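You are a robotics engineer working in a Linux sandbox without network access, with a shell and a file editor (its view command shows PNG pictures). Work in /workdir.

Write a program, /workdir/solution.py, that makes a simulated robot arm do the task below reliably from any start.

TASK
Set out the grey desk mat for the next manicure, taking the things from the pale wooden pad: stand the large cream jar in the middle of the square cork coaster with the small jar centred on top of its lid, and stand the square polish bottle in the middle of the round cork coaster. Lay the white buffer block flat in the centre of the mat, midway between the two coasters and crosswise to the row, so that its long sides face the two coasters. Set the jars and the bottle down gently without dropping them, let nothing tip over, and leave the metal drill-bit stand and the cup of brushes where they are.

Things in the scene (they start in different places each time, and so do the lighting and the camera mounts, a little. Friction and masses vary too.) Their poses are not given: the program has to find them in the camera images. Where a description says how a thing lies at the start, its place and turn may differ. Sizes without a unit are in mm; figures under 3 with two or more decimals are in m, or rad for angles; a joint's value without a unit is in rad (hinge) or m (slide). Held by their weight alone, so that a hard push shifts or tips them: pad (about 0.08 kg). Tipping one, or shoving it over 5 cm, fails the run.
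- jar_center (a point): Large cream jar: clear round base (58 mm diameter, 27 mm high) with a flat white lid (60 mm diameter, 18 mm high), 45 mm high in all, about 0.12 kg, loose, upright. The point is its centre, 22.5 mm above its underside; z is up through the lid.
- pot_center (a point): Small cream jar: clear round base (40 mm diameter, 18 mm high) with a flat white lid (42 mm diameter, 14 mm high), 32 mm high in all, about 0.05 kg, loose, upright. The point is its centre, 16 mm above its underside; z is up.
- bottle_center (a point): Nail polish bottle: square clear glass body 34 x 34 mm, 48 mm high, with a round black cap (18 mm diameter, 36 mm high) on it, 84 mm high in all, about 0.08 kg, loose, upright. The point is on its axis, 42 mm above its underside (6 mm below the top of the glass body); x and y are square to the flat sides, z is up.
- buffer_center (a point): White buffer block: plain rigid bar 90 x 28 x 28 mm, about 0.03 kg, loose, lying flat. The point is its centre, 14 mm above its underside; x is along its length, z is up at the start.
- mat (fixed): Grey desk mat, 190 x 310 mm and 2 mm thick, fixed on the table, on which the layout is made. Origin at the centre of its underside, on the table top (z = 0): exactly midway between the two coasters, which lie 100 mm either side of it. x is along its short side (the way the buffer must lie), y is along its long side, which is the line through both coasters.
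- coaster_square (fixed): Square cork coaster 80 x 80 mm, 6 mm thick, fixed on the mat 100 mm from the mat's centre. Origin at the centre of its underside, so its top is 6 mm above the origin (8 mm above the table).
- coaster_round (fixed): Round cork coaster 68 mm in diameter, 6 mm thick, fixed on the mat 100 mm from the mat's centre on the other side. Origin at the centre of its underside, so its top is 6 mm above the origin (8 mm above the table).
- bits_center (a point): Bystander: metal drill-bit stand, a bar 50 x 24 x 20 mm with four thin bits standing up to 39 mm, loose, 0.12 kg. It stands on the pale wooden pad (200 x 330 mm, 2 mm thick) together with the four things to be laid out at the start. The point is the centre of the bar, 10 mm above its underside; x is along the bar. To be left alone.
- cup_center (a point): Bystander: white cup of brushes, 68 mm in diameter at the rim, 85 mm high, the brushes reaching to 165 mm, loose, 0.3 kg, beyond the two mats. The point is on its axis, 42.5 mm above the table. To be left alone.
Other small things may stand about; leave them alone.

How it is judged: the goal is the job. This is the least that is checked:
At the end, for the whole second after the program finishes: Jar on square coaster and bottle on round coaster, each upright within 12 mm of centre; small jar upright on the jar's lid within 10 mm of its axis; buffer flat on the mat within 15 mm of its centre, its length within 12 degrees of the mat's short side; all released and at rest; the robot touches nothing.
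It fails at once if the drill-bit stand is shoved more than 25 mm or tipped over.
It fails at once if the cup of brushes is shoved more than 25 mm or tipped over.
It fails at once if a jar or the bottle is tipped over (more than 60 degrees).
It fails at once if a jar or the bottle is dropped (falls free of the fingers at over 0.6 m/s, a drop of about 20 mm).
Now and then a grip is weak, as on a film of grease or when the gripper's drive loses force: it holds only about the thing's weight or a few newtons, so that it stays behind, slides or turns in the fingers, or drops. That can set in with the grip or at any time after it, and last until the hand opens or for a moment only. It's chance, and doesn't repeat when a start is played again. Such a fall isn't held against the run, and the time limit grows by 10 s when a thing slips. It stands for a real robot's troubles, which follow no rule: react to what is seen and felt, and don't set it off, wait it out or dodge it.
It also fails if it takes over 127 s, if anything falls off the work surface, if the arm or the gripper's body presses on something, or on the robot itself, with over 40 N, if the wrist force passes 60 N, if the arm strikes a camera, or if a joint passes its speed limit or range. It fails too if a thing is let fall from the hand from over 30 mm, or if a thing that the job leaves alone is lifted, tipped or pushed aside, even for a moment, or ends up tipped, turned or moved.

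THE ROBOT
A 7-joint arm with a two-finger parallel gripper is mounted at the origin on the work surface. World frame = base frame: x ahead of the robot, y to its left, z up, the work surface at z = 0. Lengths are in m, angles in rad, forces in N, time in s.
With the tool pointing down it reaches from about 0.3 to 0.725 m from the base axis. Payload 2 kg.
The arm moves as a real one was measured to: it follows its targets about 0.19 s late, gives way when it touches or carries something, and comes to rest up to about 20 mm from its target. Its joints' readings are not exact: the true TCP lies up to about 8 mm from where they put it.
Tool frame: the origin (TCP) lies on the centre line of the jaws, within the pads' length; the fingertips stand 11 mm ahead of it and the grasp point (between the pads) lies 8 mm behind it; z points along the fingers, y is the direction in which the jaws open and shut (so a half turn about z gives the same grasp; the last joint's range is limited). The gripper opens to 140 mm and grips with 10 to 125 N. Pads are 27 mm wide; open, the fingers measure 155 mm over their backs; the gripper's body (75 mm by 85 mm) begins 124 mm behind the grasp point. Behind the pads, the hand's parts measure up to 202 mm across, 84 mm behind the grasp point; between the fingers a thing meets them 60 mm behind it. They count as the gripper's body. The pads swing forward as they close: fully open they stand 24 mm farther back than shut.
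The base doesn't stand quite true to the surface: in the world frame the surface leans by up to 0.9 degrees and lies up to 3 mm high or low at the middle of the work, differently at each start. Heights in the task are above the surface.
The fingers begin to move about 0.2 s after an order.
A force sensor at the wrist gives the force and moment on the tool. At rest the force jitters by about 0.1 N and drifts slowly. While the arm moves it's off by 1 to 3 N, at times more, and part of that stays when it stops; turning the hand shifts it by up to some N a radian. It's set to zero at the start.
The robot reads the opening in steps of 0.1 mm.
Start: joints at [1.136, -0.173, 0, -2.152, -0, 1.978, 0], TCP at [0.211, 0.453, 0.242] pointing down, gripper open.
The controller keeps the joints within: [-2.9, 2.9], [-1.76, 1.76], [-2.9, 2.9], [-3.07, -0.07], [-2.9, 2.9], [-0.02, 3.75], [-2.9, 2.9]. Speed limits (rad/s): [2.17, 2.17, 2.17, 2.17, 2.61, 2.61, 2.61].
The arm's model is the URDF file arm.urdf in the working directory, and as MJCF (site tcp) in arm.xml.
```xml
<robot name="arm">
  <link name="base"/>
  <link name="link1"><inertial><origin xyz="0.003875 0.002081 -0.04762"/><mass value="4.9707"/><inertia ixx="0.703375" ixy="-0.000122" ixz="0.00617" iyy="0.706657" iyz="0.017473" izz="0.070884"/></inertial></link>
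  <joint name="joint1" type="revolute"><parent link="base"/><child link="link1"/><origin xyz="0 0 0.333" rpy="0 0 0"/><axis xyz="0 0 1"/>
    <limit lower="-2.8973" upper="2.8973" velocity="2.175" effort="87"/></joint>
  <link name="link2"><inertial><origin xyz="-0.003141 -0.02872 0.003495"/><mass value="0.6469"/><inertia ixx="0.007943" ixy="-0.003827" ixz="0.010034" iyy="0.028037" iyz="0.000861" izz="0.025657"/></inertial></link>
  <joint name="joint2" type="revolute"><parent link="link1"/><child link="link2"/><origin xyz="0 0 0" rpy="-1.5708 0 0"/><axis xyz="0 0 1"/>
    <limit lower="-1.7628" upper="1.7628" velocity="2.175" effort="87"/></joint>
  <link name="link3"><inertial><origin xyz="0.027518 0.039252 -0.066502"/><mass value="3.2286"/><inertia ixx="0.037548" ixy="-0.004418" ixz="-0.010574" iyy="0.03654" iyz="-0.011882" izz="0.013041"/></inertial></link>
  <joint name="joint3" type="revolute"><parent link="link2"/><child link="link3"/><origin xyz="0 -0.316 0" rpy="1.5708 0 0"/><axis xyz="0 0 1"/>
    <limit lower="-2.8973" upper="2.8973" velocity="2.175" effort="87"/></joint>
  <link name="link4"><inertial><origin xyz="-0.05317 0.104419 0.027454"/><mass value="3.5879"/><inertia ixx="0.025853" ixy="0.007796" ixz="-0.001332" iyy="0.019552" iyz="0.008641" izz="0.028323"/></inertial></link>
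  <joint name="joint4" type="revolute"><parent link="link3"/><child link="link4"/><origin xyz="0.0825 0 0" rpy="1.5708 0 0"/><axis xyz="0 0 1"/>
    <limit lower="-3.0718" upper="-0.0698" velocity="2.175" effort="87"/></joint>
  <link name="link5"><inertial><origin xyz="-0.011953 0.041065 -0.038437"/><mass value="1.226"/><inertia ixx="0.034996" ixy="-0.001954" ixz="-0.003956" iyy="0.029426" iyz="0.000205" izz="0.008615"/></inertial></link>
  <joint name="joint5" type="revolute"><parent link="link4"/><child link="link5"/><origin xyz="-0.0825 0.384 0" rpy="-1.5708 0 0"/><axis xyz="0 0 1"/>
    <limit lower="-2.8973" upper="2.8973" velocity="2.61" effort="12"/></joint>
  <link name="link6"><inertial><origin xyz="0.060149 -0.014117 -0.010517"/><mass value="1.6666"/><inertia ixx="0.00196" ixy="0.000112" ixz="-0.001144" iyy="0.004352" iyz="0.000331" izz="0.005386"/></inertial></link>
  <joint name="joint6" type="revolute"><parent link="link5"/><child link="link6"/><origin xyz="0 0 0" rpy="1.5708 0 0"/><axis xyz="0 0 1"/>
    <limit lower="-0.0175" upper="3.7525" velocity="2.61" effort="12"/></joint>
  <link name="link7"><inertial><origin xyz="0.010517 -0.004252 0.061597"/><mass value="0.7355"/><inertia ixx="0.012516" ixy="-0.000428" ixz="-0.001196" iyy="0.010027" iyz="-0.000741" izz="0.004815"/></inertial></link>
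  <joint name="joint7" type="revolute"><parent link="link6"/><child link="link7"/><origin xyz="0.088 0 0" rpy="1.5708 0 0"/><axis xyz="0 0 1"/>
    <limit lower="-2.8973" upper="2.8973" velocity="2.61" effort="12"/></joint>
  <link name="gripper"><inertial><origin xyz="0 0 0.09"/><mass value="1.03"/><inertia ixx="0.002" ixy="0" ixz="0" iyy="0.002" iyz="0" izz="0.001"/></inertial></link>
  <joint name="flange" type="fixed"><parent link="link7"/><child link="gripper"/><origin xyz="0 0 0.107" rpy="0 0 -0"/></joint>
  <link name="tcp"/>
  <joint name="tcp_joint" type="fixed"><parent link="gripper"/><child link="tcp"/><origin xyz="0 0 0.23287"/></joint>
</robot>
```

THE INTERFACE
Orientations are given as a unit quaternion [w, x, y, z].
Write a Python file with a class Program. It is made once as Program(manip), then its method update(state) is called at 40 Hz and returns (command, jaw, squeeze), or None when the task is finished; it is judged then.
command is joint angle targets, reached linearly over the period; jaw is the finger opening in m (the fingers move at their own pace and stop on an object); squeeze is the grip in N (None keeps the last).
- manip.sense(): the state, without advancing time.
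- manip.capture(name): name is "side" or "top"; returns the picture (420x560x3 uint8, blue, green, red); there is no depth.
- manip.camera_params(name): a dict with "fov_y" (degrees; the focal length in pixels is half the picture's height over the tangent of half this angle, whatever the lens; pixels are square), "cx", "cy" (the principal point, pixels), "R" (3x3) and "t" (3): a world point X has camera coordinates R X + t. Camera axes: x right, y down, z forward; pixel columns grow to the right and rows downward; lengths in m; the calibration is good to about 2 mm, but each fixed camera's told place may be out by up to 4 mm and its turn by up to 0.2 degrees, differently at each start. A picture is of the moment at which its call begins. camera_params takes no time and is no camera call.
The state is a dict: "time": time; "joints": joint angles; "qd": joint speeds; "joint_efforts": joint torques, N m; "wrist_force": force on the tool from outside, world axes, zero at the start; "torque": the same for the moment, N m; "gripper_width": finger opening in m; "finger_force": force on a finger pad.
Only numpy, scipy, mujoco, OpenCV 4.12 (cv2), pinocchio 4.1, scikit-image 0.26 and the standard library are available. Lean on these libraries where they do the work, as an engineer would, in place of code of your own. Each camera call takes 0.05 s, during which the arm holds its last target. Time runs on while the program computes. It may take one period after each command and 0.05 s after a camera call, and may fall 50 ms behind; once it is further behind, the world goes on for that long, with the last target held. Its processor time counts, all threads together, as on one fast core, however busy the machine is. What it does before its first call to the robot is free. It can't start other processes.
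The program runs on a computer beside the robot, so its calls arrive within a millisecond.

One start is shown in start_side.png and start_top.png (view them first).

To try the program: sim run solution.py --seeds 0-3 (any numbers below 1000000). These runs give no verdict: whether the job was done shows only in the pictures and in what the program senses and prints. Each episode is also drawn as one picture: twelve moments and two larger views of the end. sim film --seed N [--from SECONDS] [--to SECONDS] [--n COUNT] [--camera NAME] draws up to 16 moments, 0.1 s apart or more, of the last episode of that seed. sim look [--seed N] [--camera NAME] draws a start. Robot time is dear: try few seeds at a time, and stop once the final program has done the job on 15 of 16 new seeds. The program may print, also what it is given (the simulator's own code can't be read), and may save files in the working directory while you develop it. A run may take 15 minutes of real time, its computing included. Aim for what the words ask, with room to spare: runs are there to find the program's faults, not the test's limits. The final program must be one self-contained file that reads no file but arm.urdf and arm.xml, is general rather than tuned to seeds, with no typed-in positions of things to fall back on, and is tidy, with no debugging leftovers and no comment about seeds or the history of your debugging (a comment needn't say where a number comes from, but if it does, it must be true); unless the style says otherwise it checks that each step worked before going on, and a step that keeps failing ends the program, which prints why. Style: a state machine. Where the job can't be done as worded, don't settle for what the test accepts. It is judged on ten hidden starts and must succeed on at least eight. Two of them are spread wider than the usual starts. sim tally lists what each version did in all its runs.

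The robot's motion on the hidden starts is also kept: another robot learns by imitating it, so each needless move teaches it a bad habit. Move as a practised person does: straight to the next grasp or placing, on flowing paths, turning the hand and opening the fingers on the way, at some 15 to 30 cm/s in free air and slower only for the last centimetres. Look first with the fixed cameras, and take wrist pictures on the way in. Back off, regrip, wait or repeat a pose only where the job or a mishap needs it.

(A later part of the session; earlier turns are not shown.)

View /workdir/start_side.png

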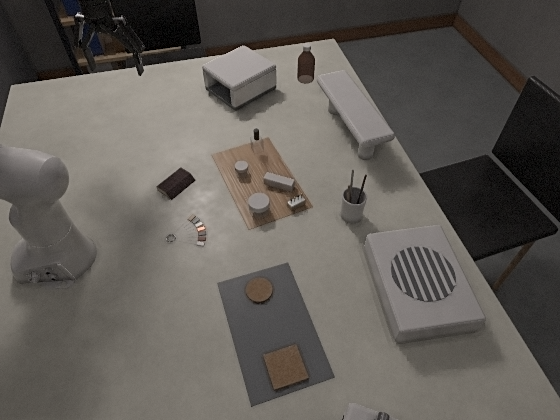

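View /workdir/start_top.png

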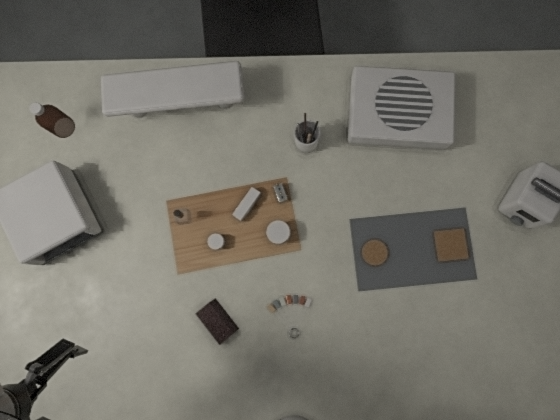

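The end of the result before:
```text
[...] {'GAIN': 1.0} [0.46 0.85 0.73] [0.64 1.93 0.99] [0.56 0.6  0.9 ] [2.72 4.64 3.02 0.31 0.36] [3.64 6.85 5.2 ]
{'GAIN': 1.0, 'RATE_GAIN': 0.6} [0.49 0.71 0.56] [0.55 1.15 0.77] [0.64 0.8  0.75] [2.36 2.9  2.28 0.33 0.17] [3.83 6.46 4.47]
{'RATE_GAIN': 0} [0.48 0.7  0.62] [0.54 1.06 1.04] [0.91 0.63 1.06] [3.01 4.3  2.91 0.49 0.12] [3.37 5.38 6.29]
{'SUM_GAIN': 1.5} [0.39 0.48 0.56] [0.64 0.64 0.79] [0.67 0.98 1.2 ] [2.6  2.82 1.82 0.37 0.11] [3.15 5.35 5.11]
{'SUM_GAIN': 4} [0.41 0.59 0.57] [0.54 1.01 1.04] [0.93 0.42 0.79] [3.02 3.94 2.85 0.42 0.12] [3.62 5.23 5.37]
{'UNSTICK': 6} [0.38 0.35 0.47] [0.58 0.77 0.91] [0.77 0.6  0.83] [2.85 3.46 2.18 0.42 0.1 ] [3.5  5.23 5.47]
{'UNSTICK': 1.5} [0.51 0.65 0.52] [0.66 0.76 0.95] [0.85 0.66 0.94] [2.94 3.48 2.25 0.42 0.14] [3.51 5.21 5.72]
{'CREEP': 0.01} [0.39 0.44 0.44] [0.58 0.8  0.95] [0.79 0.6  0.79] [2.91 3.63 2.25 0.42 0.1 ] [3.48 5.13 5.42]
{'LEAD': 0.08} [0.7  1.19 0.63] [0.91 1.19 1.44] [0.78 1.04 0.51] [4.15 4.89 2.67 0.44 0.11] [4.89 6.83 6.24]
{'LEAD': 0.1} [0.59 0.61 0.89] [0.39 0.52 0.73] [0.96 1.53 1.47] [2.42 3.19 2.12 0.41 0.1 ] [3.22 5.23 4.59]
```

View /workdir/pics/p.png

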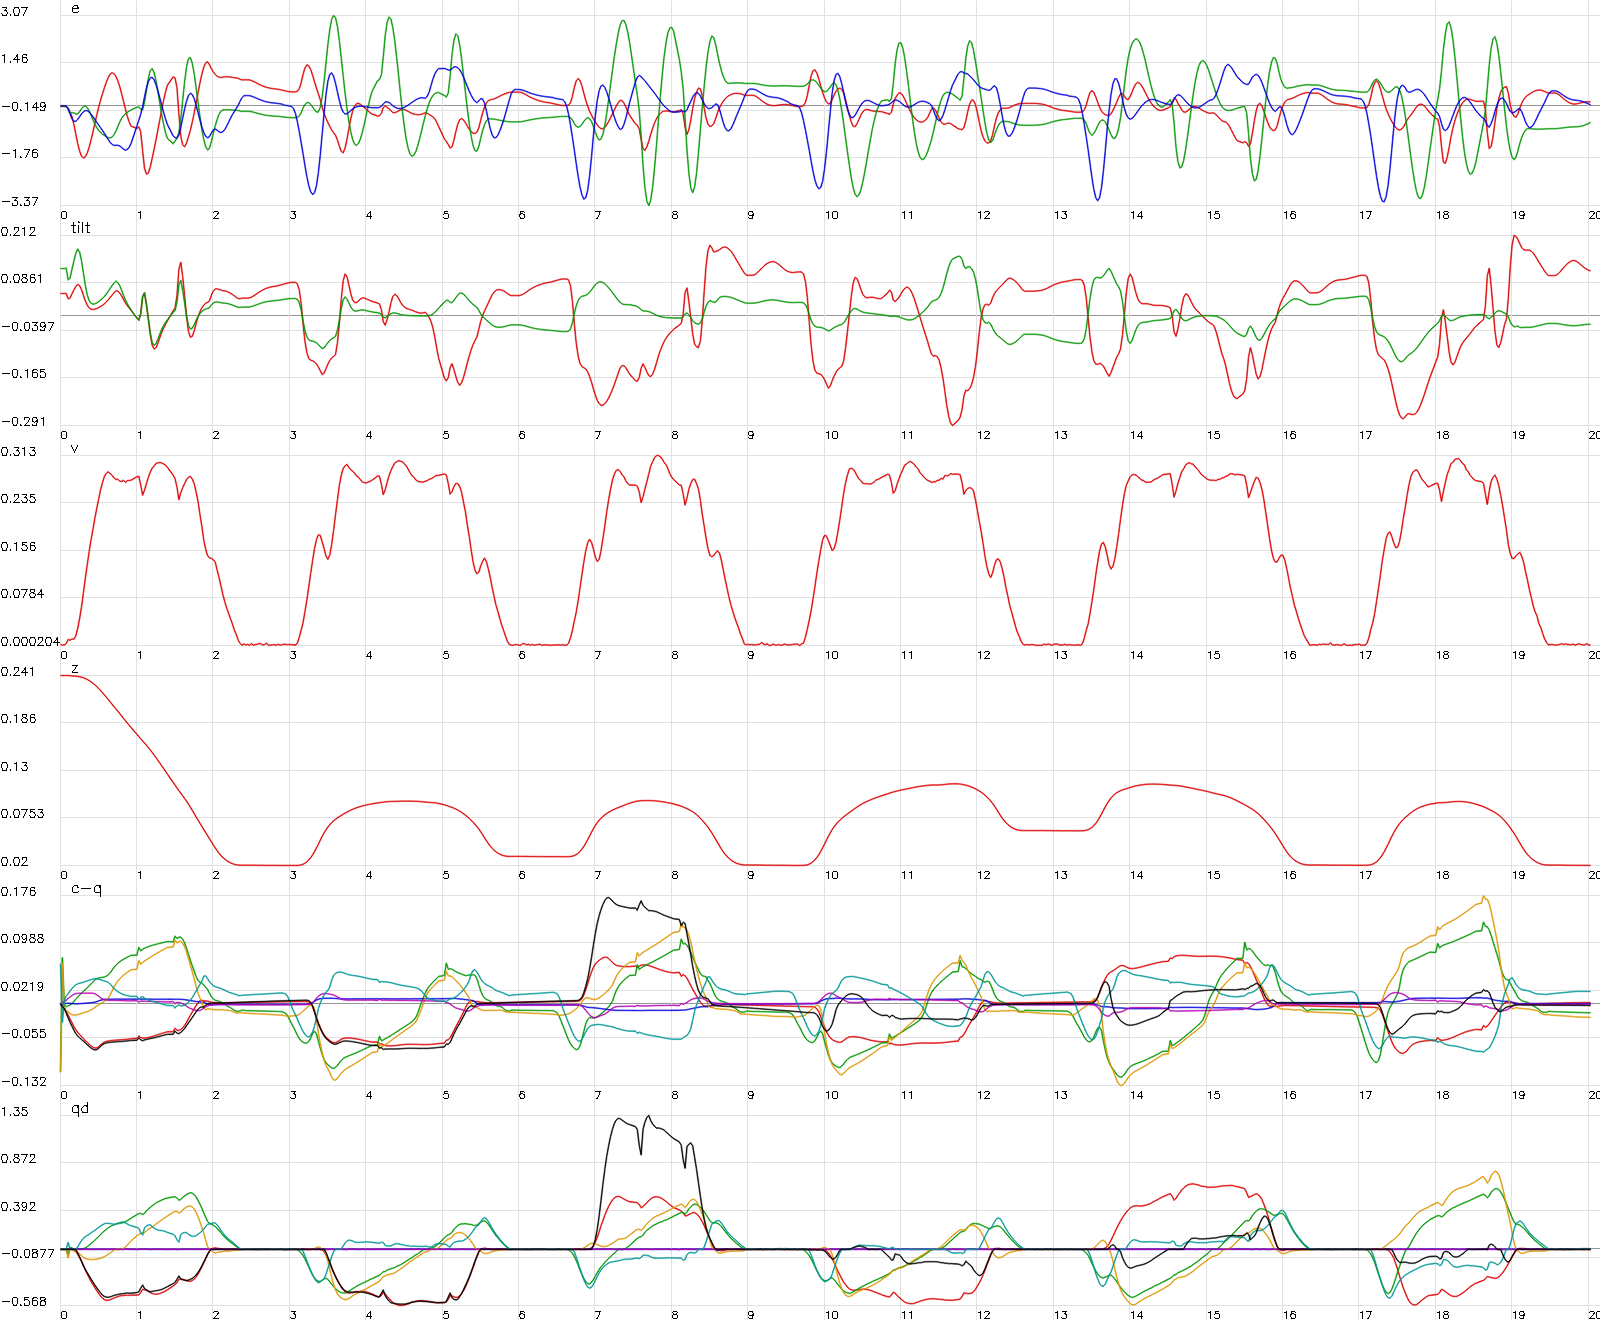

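```bash
cd /workdir; python - <<'E'
def sub(fn,*pairs):
    s=open(fn).read()
    for a,b in pairs:
        assert a in s,(fn,a); s=s.replace(a,b)
    open(fn,'w').write(s)
sub('dev/p0_head.py',("from dataclasses import dataclass\n","from dataclasses import dataclass\nfrom enum import Enum, auto\n"))
sub('dev/p1_motion.py',("LEAD = 0.09 ","LEAD = 0.095"),("0.5, 0.3, 2.5","0.5, 0.4, 2.0"),("3.0, 0.02","5.0, 0.02"),("0.28, 0.7, 1.7","0.26, 0.7, 1.7"),
 ("1.5 * self.ACC","2.2 * self.ACC"),("min(0.045, 0.3 * level)","min(0.055, 0.3 * level)"),
 ('''    def __init__(self, kinematics, state):
        self.kin = kinematics
        self.history = deque([(state["time"] - PERIOD, np.array(state["joints"]), np.zeros(7))],
                             maxlen=12)
''','''    def __init__(self, kinematics):
        self.kin = kinematics
        self.history = deque(maxlen=12)
'''),("self.history[-1]\n","self.history[-1] if self.history else (now, q, np.zeros(7))\n"),
 ("self.schedule(poses, goal[2] if touch else None)","self.schedule(poses, touch)"),("poses, touch_z)","poses, touch)"),("if touch_z is None:","if not touch:"),
 ('''def hand_posts(''','''class Glide:
    """Follows a value that changes in steps, without a jerk."""

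    def __init__(self, size):
        self.stages = np.zeros((2, size))

    def __call__(self, target):
        self.stages[0] += 0.25 * (target - self.stages[0])
        self.stages[1] += 0.25 * (self.stages[0] - self.stages[1])
        return self.stages[1]


def hand_posts('''))
sub('dev/p2_vision.py',("            if high > base + 0.001:","            if high > base + 0.001 and low < base + thing.height - 0.001:"),
('''        maps[:, ~free] = -1.0
''','''        points = np.c_[places.reshape(-1, 2), np.full(free.size, base + thing.mark.high)]
        for picture in pictures:
            cells = np.flatnonzero(free & (maps.max(axis=0) > self.LEAST_LIKENESS))
            free.flat[cells] = picture.sees(points[cells], self.robot(picture))
        maps[:, ~free] = -1.0
'''),
('''        self.assume(name, [*grid.place(row, column), yaws[k]], base)
        self.dbg = maps.max()
        if maps.max() > 0.25 and (name not in TO_MOVE or self.refine(name, pictures)):
            return True
        del self.base[name]
        return False
''','''        self.dbg = maps.max()
        if maps.max() <= self.LEAST_LIKENESS:
            return False
        before = self.x.copy(), self.cov.copy(), dict(self.base)
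        self.assume(name, [*grid.place(row, column), yaws[k]], base)
        if name in TO_MOVE and not self.refine(name, pictures):
            self.x, self.cov, self.base = before
            return False
        return True
'''),
("    UNKNOWN_PLACE =","    LEAST_LIKENESS = 0.3\n    UNKNOWN_PLACE ="),
('''        views = [self.edges(p, marks, self.frame(name),
                            np.vstack(self.kin.balls(p.joints, p.opening))) for p in pictures]
''','''        views = [self.edges(p, marks, self.frame(name), self.robot(p)) for p in pictures]
'''),
('''    # Fitting edges.
''','''    def forget(self, name):
        self.base.pop(name, None)

    # Fitting edges.

    def robot(self, picture):
        return np.vstack(self.kin.balls(picture.joints, picture.opening))
'''))
E
cat > dev/p3_prog.py <<'E'
# ---------------------------------------------------------------- the job

class State(Enum):
    LOOK = auto()       # find everything before moving
    CHOOSE = auto()     # decide what to move next
    REACH = auto()      # bring the open hand round it
    GRIP = auto()
    CARRY = auto()      # take it over and lower it until it touches
    RELEASE = auto()
    RECOVER = auto()    # after a missed or lost grip
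    INSPECT = auto()    # lift the hand out of the cameras' way and check everything
    DONE = auto()
    FAILED = auto()


class Program:
    SQUEEZE = 30.0
    JAW_SPEED = 0.09
    JAW_DELAY = 0.2
    REACH_GAP, RELEASE_GAP, PINCH = 0.026, 0.020, 0.012     # opening against a thing's width
    LAST_JOINT_RANGE = 2.6
    CLUTTER_HEIGHT = 0.035      # allowed for unknown small things off the pad and the mat
    VIEW_HEIGHT = 0.17
    TOLERANCE = {"jar": 0.007, "pot": 0.006, "bottle": 0.007, "buffer": 0.008}
    YAW_TOLERANCE = np.radians(6)
    MOST_TRIES = 5

    def __init__(self, manip):
        self.manip = manip
        self.kin = Kinematics()
        self.survey = Survey(self.kin)
        self.servo = Servo(self.kin)
        self.joint_error = Glide(7)
        self.sensed = self.pose = self.q = self.home = self.cameras = None
        self.jaw = 0.14
        self.touching = False
        self.forces = deque(maxlen=16)
        self.last_picture = 0.0
        self.name = None            # the thing being moved
        self.origin = None          # its place and height before the grip
        self.unchecked = set()      # set down, but not yet seen there
        self.lost = {}              # things out of the hand, and where to look for them
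        self.tries = dict.fromkeys(TO_MOVE, 0)
        self.state, self.steps = State.LOOK, self.look()

    def update(self, state):
        self.sensed = state
        self.forces.append(state["wrist_force"][2])
        while True:
            try:
                next(self.steps)
                break
            except StopIteration as ended:
                self.state = ended.value
            if self.state in (State.DONE, State.FAILED):
                return None
            self.steps = getattr(self, self.state.name.lower())()
        self.q = self.kin.solve(turn(self.pose[3]), self.pose[:3], self.q)
        readings = self.q - self.joint_error(self.survey.joint_error())
        return (self.servo.command(readings, self.sensed, learn=not self.touching),
                float(self.jaw), self.SQUEEZE)

    # States: each yields once a period and returns the next state.

    def look(self):
        self.q = np.array(self.sensed["joints"])
        self.pose = self.home = self.hand_pose()
        for _ in range(3):
            self.cameras = self.both_pictures()
            self.survey = Survey(self.kin)
            missing = self.survey.find_scene(self.cameras)
            self.sensed = self.manip.sense()
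            yield
            if missing is None:
                return State.CHOOSE
        return self.fail(f"cannot find the {missing}")

    def choose(self):
        yield from ()
        to_do = [name for name in TO_MOVE if not self.in_place(name)]
        if not to_do:
            return State.INSPECT
        if "jar" in to_do and "pot" not in to_do:
            to_do.append("pot")
        orders = [order for order in itertools.permutations(to_do)
                  if "jar" not in order or order.index("jar") < order.index("pot")]
        self.name = min(orders, key=self.effort)[0]
        self.tries[self.name] += 1
        if self.tries[self.name] > self.MOST_TRIES:
            return self.fail(f"the {THINGS[self.name].label} is not in its place "
                             f"after {self.MOST_TRIES} tries")
        return State.REACH

    def reach(self):
        name, thing, survey = self.name, THINGS[self.name], self.survey
        opening = thing.grip_width + self.REACH_GAP
        yaw = self.best_yaw(survey.place(name), survey.base[name], opening)

        def goal():
            return self.grip_pose(survey.place(name), survey.base[name], yaw)

        rise = self.way_out()
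        arc = self.plan(goal(), rise, thing.height - thing.grip_height + 0.006,
                        hand_posts(opening), survey.obstacles())
        out_z = self.pose[2] + rise
        looks = [(arc.arrival - 1.05, "top"), (arc.arrival - 0.8, "side")]
        if self.pose is self.home:
            looks.insert(0, (arc.arrival - 1.35, "side"))
        for t in self.follow(arc, goal):
            if self.pose[2] >= out_z - 0.002:
                self.jaw = opening
            if looks and t > looks[0][0]:
                self.observe(looks.pop(0)[1])
            elif 0.3 < t < arc.arrival - 0.5:
                self.check_in_passing()
            if t > arc.arrival - 0.6 and name == "pot" and (
                    "jar" in self.unchecked or not self.in_place("jar")):
                yield from self.brake(arc, t)
                return State.INSPECT
            if t > arc.arrival - 0.6 and self.push() > 9.0:
                yield from self.yield_to_contact()
                self.lost[name] = survey.place(name)[:2]
                return State.INSPECT
            if t > arc.arrival - self.JAW_DELAY:
                self.move_jaw(thing.grip_width - self.PINCH)
            yield
        return State.GRIP

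    def grip(self):
        thing = THINGS[self.name]
        self.origin = self.survey.place(self.name), self.survey.base[self.name]
        self.survey.forget(self.name)
        widths = deque(maxlen=3)
        for _ in range(int(1.5 / PERIOD)):
            self.move_jaw(thing.grip_width - self.PINCH)
            widths.append(self.sensed["gripper_width"])
            if self.holding() and np.ptp(widths) < 0.0004 and self.sensed["finger_force"] > 8.0:
                return State.CARRY
            if widths[-1] < thing.grip_width - self.PINCH / 2:
                break
            yield
        return State.RECOVER

    def carry(self):
        name, thing = self.name, THINGS[self.name]
        yaw = self.best_yaw(*self.target(name), thing.grip_width + self.RELEASE_GAP)

        def goal():
            return self.grip_pose(*self.target(name), yaw)

        arc = self.plan(goal(), 0.008, 0.018, hand_posts(thing.grip_width, thing),
                        self.survey.obstacles(), held=thing, touch=True)
        looks = [(arc.arrival - 1.3, "top"), (arc.arrival - 1.05, "side")]
        for t in self.follow(arc, goal):
            self.move_jaw(thing.grip_width - self.PINCH)
            if not self.holding():
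                yield from self.brake(arc, t)
                return State.RECOVER
            if looks and t > looks[0][0]:
                self.observe(looks.pop(0)[1])
            hand = self.hand_pose() - goal()
            if t > arc.arrival - 1.0 and np.hypot(*hand[:2]) < 0.008:
                if self.push() > (1.8 if hand[2] < 0.006 else 5.0):
                    break
            yield
        return State.RELEASE

    def release(self):
        name = self.name
        opening = THINGS[name].grip_width + self.RELEASE_GAP
        settling = self.yield_to_contact()
        for _ in range(int(2.0 / PERIOD)):
            next(settling, None)
            self.move_jaw(opening)
            if self.sensed["gripper_width"] > opening - self.RELEASE_GAP / 2:
                self.jaw = opening
                self.survey.assume(name, self.pose[[0, 1, 3]], self.target(name)[1])
                self.unchecked.add(name)
                return State.CHOOSE
            yield
        return self.fail(f"the fingers do not let go of the {THINGS[name].label}")

    def recover(self):
        name, thing = self.name, THINGS[self.name]
        print(f"{self.sensed['time']:.1f} s: the {thing.label} is not in the hand")
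        self.jaw = max(self.sensed["gripper_width"], thing.grip_width) + self.REACH_GAP
        for _ in range(int(0.4 / PERIOD)):
            yield
        self.lost[name] = self.pose[:2]
        return State.INSPECT

    def inspect(self):
        survey = self.survey
        spots = [np.r_[xy + [dx, dy], 0.03] for xy in self.lost.values()
                 for dx, dy in itertools.product((-0.05, 0.05), repeat=2)]
        for pose in (self.viewpoint(np.reshape(spots, (-1, 3))), self.home):
            arc = self.plan(pose, self.way_out(), 0.0, hand_posts(self.jaw), survey.obstacles())
            for _ in self.follow(arc, lambda: pose):
                yield
            pictures = self.both_pictures()
            for name in TO_MOVE:
                if name not in self.lost and not self.find_again(name, pictures):
                    self.lost[name] = survey.place(name)[:2]
            for name in self.lost:
                survey.forget(name)
            self.lost = {name: xy for name, xy in self.lost.items()
                         if not self.search(name, xy, pictures)}
            self.unchecked.clear()
            self.sensed = self.manip.sense()
            if not self.lost:
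                if not all(map(self.in_place, TO_MOVE)):
                    return State.CHOOSE
                print("Done. Seen off centre by:", ", ".join(
                    f"{THINGS[name].label} {1000 * self.offset(name)[0]:.1f} mm" for name in TO_MOVE))
                return State.DONE
        return self.fail("cannot find the " + " or the ".join(THINGS[n].label for n in self.lost)
                         + " standing upright")

    @staticmethod
    def fail(reason):
        print("Stopped:", reason)
        return State.FAILED

    # Where things go.

    def target(self, name):
        """The place (x, y, yaw) where a thing belongs, and the height of its underside."""
        survey = self.survey
        if name == "pot":
            under = survey.place("jar") if self.in_place("jar") else self.target("jar")[0]
            return under, COASTER_TOP + THINGS["jar"].height
        along, base = {"jar": (COASTER_Y, COASTER_TOP), "bottle": (-COASTER_Y, COASTER_TOP),
                       "buffer": (0.0, SHEET)}[name]
        mat = survey.place("mat")
        return mat + turn(mat[2])[:, 1] * along, base

    def offset(self, name):
        error = self.survey.place(name) - self.target(name)[0]
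        return np.hypot(*error[:2]), abs(wrap(error[2], np.pi)) if THINGS[name].length else 0.0

    def in_place(self, name):
        distance, angle = self.offset(name)
        return (self.survey.base.get(name) == self.target(name)[1]
                and distance < self.TOLERANCE[name] and angle < self.YAW_TOLERANCE)

    def effort(self, order):
        """Empty travel for an order of work, plus a price on lifting over tall things."""
        places = {name: (self.survey.place(name)[:2], base)
                  for name, base in self.survey.base.items() if name in THINGS}
        at, total = self.pose[:2], 0.0
        for name in order:
            (start, _), (goal, base) = places.pop(name), self.target(name)
            way = np.linspace(start, goal[:2], 30)
            total += np.linalg.norm(start - at) + 4 * max(
                (height + THINGS[other].height for other, (xy, height) in places.items()
                 if (name, other) != ("pot", "jar") and np.hypot(*(way - xy).T).min()
                 < THINGS[name].radius + THINGS[other].radius + 2 * Arc.MARGIN), default=0.0)
            at = goal[:2]
            places[name] = at, base
        return total

    def grip_pose(self, place, base, yaw):
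        thing = THINGS[self.name]
        z = self.survey.table_z(place[:2]) + base + thing.grip_height
        return np.r_[place[:2], z + fingertip_drop(thing.grip_width), yaw]

    def best_yaw(self, place, base, opening):
        """The hand's yaw at a place: room for the fingers first, then the least turning."""
        if THINGS[self.name].length:
            yaws = self.pose[3] + wrap(place[2] - self.pose[3], np.pi) + np.pi * np.arange(-1, 2)
        else:
            yaws = self.pose[3] + np.radians(np.arange(-180, 181, 10))
        last_joint = np.abs(yaws - np.arctan2(place[1], place[0]))
        posts, obstacles = hand_posts(opening), self.survey.obstacles(but=self.name)
        gap, places = gaps(posts, place[:2], yaws, obstacles)
        underside = self.grip_pose(place, base, 0.0)[2] - self.survey.table_z(place[:2]) + posts[:, 3]
        level = obstacles[:, 4] + 0.005 > underside[:, None]
        room = np.where(level, gap, 1.0).min(axis=(1, 2), initial=1.0)
        overhang = (self.off_sheets(places) + posts[:, 2])[:, 2:].max(axis=1)
        cost = (np.abs(yaws - self.pose[3]) + 150 * np.maximum(0.028 - room, 0)
                + 40 * np.maximum(overhang - 0.02, 0) + np.maximum(last_joint - 1.8, 0)
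                + 1e3 * (last_joint > self.LAST_JOINT_RANGE))
        return yaws[cost.argmin()]

    def off_sheets(self, xy):
        return np.minimum(self.survey.outside("mat", xy), self.survey.outside("pad", xy))

    # Moving.

    def plan(self, goal, rise, dip, posts, obstacles, held=None, touch=False):
        table = self.survey.table_z
        obstacles[:, 3:] += table(obstacles[:, :2])[:, None]

        def lowest(xy):
            off = self.off_sheets(xy)
            height = np.select([off > 0.12, off > 0.0], [0.13, self.CLUTTER_HEIGHT], COASTER_TOP)
            return table(xy) + height + Arc.MARGIN - posts[:, 3].min()

        self.touching = False
        return Arc(self.pose, goal, rise, dip, posts, obstacles, lowest, touch)

    def way_out(self):
        """How far to rise for the fingertips to clear what stands between or beside them."""
        obstacles = self.survey.obstacles()
        near = np.hypot(*(obstacles[:, :2] - self.pose[:2]).T) < 0.03
        tips = self.pose[2] - fingertip_drop(0.0) - self.survey.table_z(self.pose[:2])
        return max(obstacles[near, 4].max(initial=0.03) + 0.006 - tips, 0.0)

    def follow(self, arc, goal):
        """Advance along an arc, bending it to the latest estimate of its goal."""
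        shift, t = Glide(4), 0.0
        while True:
            self.pose = arc.at(t) + shift(goal() - arc.goal)
            then = self.sensed["time"]
            yield t
            if t >= arc.duration:
                return
            t += min(self.sensed["time"] - then, 4 * PERIOD)

    def brake(self, arc, t):
        shift = self.pose - arc.at(t)
        for pace in np.linspace(1, 0, 12):
            yield
            t += pace * PERIOD
            self.pose = arc.at(t) + shift

    def yield_to_contact(self):
        """Stop pressing: bring the wanted height back to where the hand is."""
        self.touching = True
        start, rise = self.pose, self.hand_pose()[2] - self.pose[2]
        for u in np.linspace(0.2, 1, 6):
            self.pose = start + [0, 0, rise * ease(u), 0]
            yield

    def move_jaw(self, opening):
        step = self.JAW_SPEED * PERIOD
        self.jaw += np.clip(opening - self.jaw, -step, step)

    # Feeling.

    def hand_pose(self):
        rotation, position = self.kin.hand(self.sensed["joints"] + self.survey.joint_error())
        yaw = np.arctan2(rotation[1, 0], rotation[0, 0])
        if self.pose is not None:
            yaw = self.pose[3] + wrap(yaw - self.pose[3], 2 * np.pi)
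        return np.r_[position, yaw]

    def push(self):
        """How much the upward force on the hand has just risen."""
        forces = np.array(self.forces)
        return forces[-2:].min() - np.median(forces[:-4])

    def holding(self):
        return abs(self.sensed["gripper_width"] - THINGS[self.name].grip_width) < self.PINCH / 2

    # Looking.

    def take(self, camera):
        state, params = self.manip.sense(), self.manip.camera_params(camera)
        picture = Picture(camera, self.manip.capture(camera), params, state)
        self.last_picture = state["time"]
        return picture

    def both_pictures(self):
        return [self.take("top"), self.take("side")]

    def observe(self, camera):
        """One picture on the move: to correct the hand's place, and to check the last thing.

        It is called just after a pose was set and before it is sent, so the state is not
        refreshed: the arc makes up for the camera's time in the next period.
        """
        picture = self.take(camera)
        self.survey.sight_robot(picture)
        for name in sorted(self.unchecked)[:1]:
            if self.find_again(name, [picture]):
                self.unchecked.remove(name)

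    def check_in_passing(self):
        """Look at the thing just set down as soon as a camera can see it."""
        if self.unchecked and self.sensed["time"] > self.last_picture + 0.4:
            balls = np.vstack(self.kin.balls(self.sensed["joints"], self.sensed["gripper_width"]))
            for camera in self.cameras:
                if camera.sees(self.outline(min(self.unchecked)), balls).all():
                    self.observe(camera.camera)
                    return

    def outline(self, name):
        """Points a little way round the top of a located thing."""
        mark = THINGS[name].mark
        rotation, origin = self.survey.frame(name)
        return (mark.rim(mark.high, step=0.02)[0] * [1.2, 1.2, 1]) @ rotation.T + origin

    def find_again(self, name, pictures):
        """Find a thing close to where it is thought to be, in the pictures that show it."""
        survey, place = self.survey, self.survey.place(name)
        pictures = [p for p in pictures if p.sees(self.outline(name), survey.robot(p)).mean() > 0.9]
        yaws = place[2] + np.radians([-12, -6, 0, 6, 12]) if THINGS[name].length else None
        return bool(pictures) and survey.find(name, pictures, place[:2], 0.016, survey.base[name],
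                                              yaws)

    def search(self, name, xy, pictures):
        """Find a thing that has left the hand, on whatever it may have come to rest."""
        survey = self.survey
        perches = [(self.target(other)[0][:2], radius, COASTER_TOP)
                   for other, radius in (("jar", 0.04), ("bottle", 0.034))]
        if name == "pot" and "jar" in survey.base:
            perches.insert(0, (survey.place("jar")[:2], 0.03,
                               survey.base["jar"] + THINGS["jar"].height))
        for centre, half, base in perches + [(xy, 0.22, SHEET)]:
            if survey.find(name, pictures, centre, half, base):
                return True
        return False

    def viewpoint(self, spots):
        """The nearest raised pose from which both cameras see the spots, and one each thing."""
        outlines = [self.outline(name) for name in TO_MOVE if name in self.survey.base]
        steps = np.array(list(itertools.product((0.0, -0.07, -0.14, -0.21), np.arange(-4, 9) * 0.07)))
        for step in steps[np.argsort(np.hypot(*steps.T))]:
            x, y = self.pose[:2] + step
            if not (0.34 < np.hypot(x, y) < 0.70 and x > 0.2 and abs(y) < 0.42):
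                continue
            yaw = self.pose[3] + np.arctan2(y, x) - np.arctan2(self.pose[1], self.pose[0])
            pose = np.array([x, y, max(self.VIEW_HEIGHT, self.pose[2]), yaw])
            q = self.kin.solve(turn(yaw), pose[:3], self.q, steps=6)
            balls = np.vstack(self.kin.balls(q, self.jaw))
            if (all(camera.sees(spots, balls).all() for camera in self.cameras) and
                    all(any(camera.sees(points, balls).all() for camera in self.cameras)
                        for points in outlines)):
                return pose
        return self.home
E
cat > dev/build.sh <<'E'
cd /workdir; cat dev/p0_head.py dev/p1_motion.py dev/p2_vision.py dev/p3_prog.py > dev/full.py
grep -v 'self.dbg' dev/full.py > solution.py
cat dev/full.py dev/logger.py > dev/traced.py
E
cat > dev/logger.py <<'E'

# ---- development logging
import pickle, time, hashlib
_P=Program
class _M:
    def __init__(s,m): s.m=m; s.pics=[]
    def sense(s): return s.m.sense()
    def camera_params(s,n): return s.m.camera_params(n)
    def capture(s,n):
        st=s.m.sense(); im=s.m.capture(n); s.pics.append((n,st,im,s.m.camera_params(n))); return im
class Program(_P):
    def __init__(s,m):
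        super().__init__(_M(m)); s.log=[]; s.ev=[]; s.ps=None
    def update(s,st):
        t0=time.process_time()
        try: r=super().update(st)
        except Exception:
            import traceback; print(traceback.format_exc()); r=None
        s.log.append(dict(st=st,r=r,pose=s.pose.copy(),hand=s.hand_pose(),state=s.state.name,name=s.name,cpu=time.process_time()-t0,dq=s.survey.joint_error().copy(),unch=len(s.unchecked)))
        if s.state!=s.ps:
            s.ps=s.state
            if s.state==State.RELEASE: s.ev.append('%s@%.1f dz%.1f F%.1f'%(s.name,st['time'],1e3*(s.hand_pose()[2]-s.grip_pose(*s.target(s.name),0)[2]),s.push()))
            if s.state==State.INSPECT: s.ev.append('INSPECT@%.1f'%st['time'])
        if r is None:
            h=hashlib.md5(s.manip.pics[0][2].tobytes()).hexdigest()[:6]
            print(' | '.join(s.ev), 'yaw %.1f'%np.degrees(s.offset('buffer')[1]),'pics',len(s.manip.pics)); print('ID',h)
            pickle.dump((s.log,s.manip.pics),open('/workdir/data/r_%s.pkl'%h,'wb'))
        return r
E
cat > dev/go.sh <<'E'
cd /workdir; sh dev/build.sh; sim run dev/traced.py --seeds $1 > /tmp/o.txt; grep -v ' ID \|printed:' /tmp/o.txt | sed 's/(forces smoothed.*limit)//'; awk '/^seed [0-9]+:/{s=$2+0} / ID /{print "mv data/r_"$2".pkl data/r"s".pkl"}' /tmp/o.txt | sh
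E
cat > dev/pl.py <<'E'
import pickle,numpy as np,sys
sys.path.insert(0,'dev'); from plot import plot
log,pics=pickle.load(open(f'data/r{sys.argv[1]}.pkl','rb')); log=log[1:-1]
if len(sys.argv)>2: log=[l for l in log if float(sys.argv[2])<=l['st']['time']<=float(sys.argv[3])]
g=lambda k:np.array([l['st'][k] for l in log]); h=lambda k:np.array([l[k] for l in log]); t=g('time'); H=h('hand'); P=h('pose')
Pd=np.array([np.interp(t-.095,t,c) for c in P.T]).T
plot('pics/p.png',t,[('z',np.c_[H[:,2],P[:,2]]),('err mm',(H-Pd)[:,:3]*1e3),('v',np.linalg.norm(np.gradient(H[:,:3],t,axis=0),axis=1)),('F',g('wrist_force')),('w',np.c_[g('gripper_width'),[l['r'][1] for l in log]]),('ff',g('finger_force')),('dq',h('dq')*1e3),('cpu',np.minimum(h('cpu'),.1))],H=190)
print('dt',dict(zip(*np.unique(np.round(np.diff(t),3),return_counts=True))))
E
sh dev/go.sh 0; python dev/pl.py 0
```

```text
seed 0: ran (33.12 s, 0.49 s of it while the program computed)
  peaks : {'wrist_N': 4.8, 'joint_speed': 0.66}
    Done. Seen off centre by: large jar 2.5 mm, small jar 3.1 mm, polish bottle 4.3 mm, buffer 4.4 mm
    jar@7.8 dz0.6 F2.6 | buffer@13.3 dz1.1 F2.8 | bottle@18.9 dz0.4 F2.4 | pot@26.1 dz1.2 F2.3 | INSPECT@26.6 | pot@30.1 dz0.8 F1.8 | INSPECT@30.6 yaw 0.5 pics 30
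seed 0 drawn, picture: /workdir/pics/film_26_0.png
1 run
dt {np.float64(0.025): np.int64(1167), np.float64(0.075): np.int64(23), np.float64(0.225): np.int64(1)}
```

View /workdir/pics/film_26_0.png

View /workdir/pics/p.png

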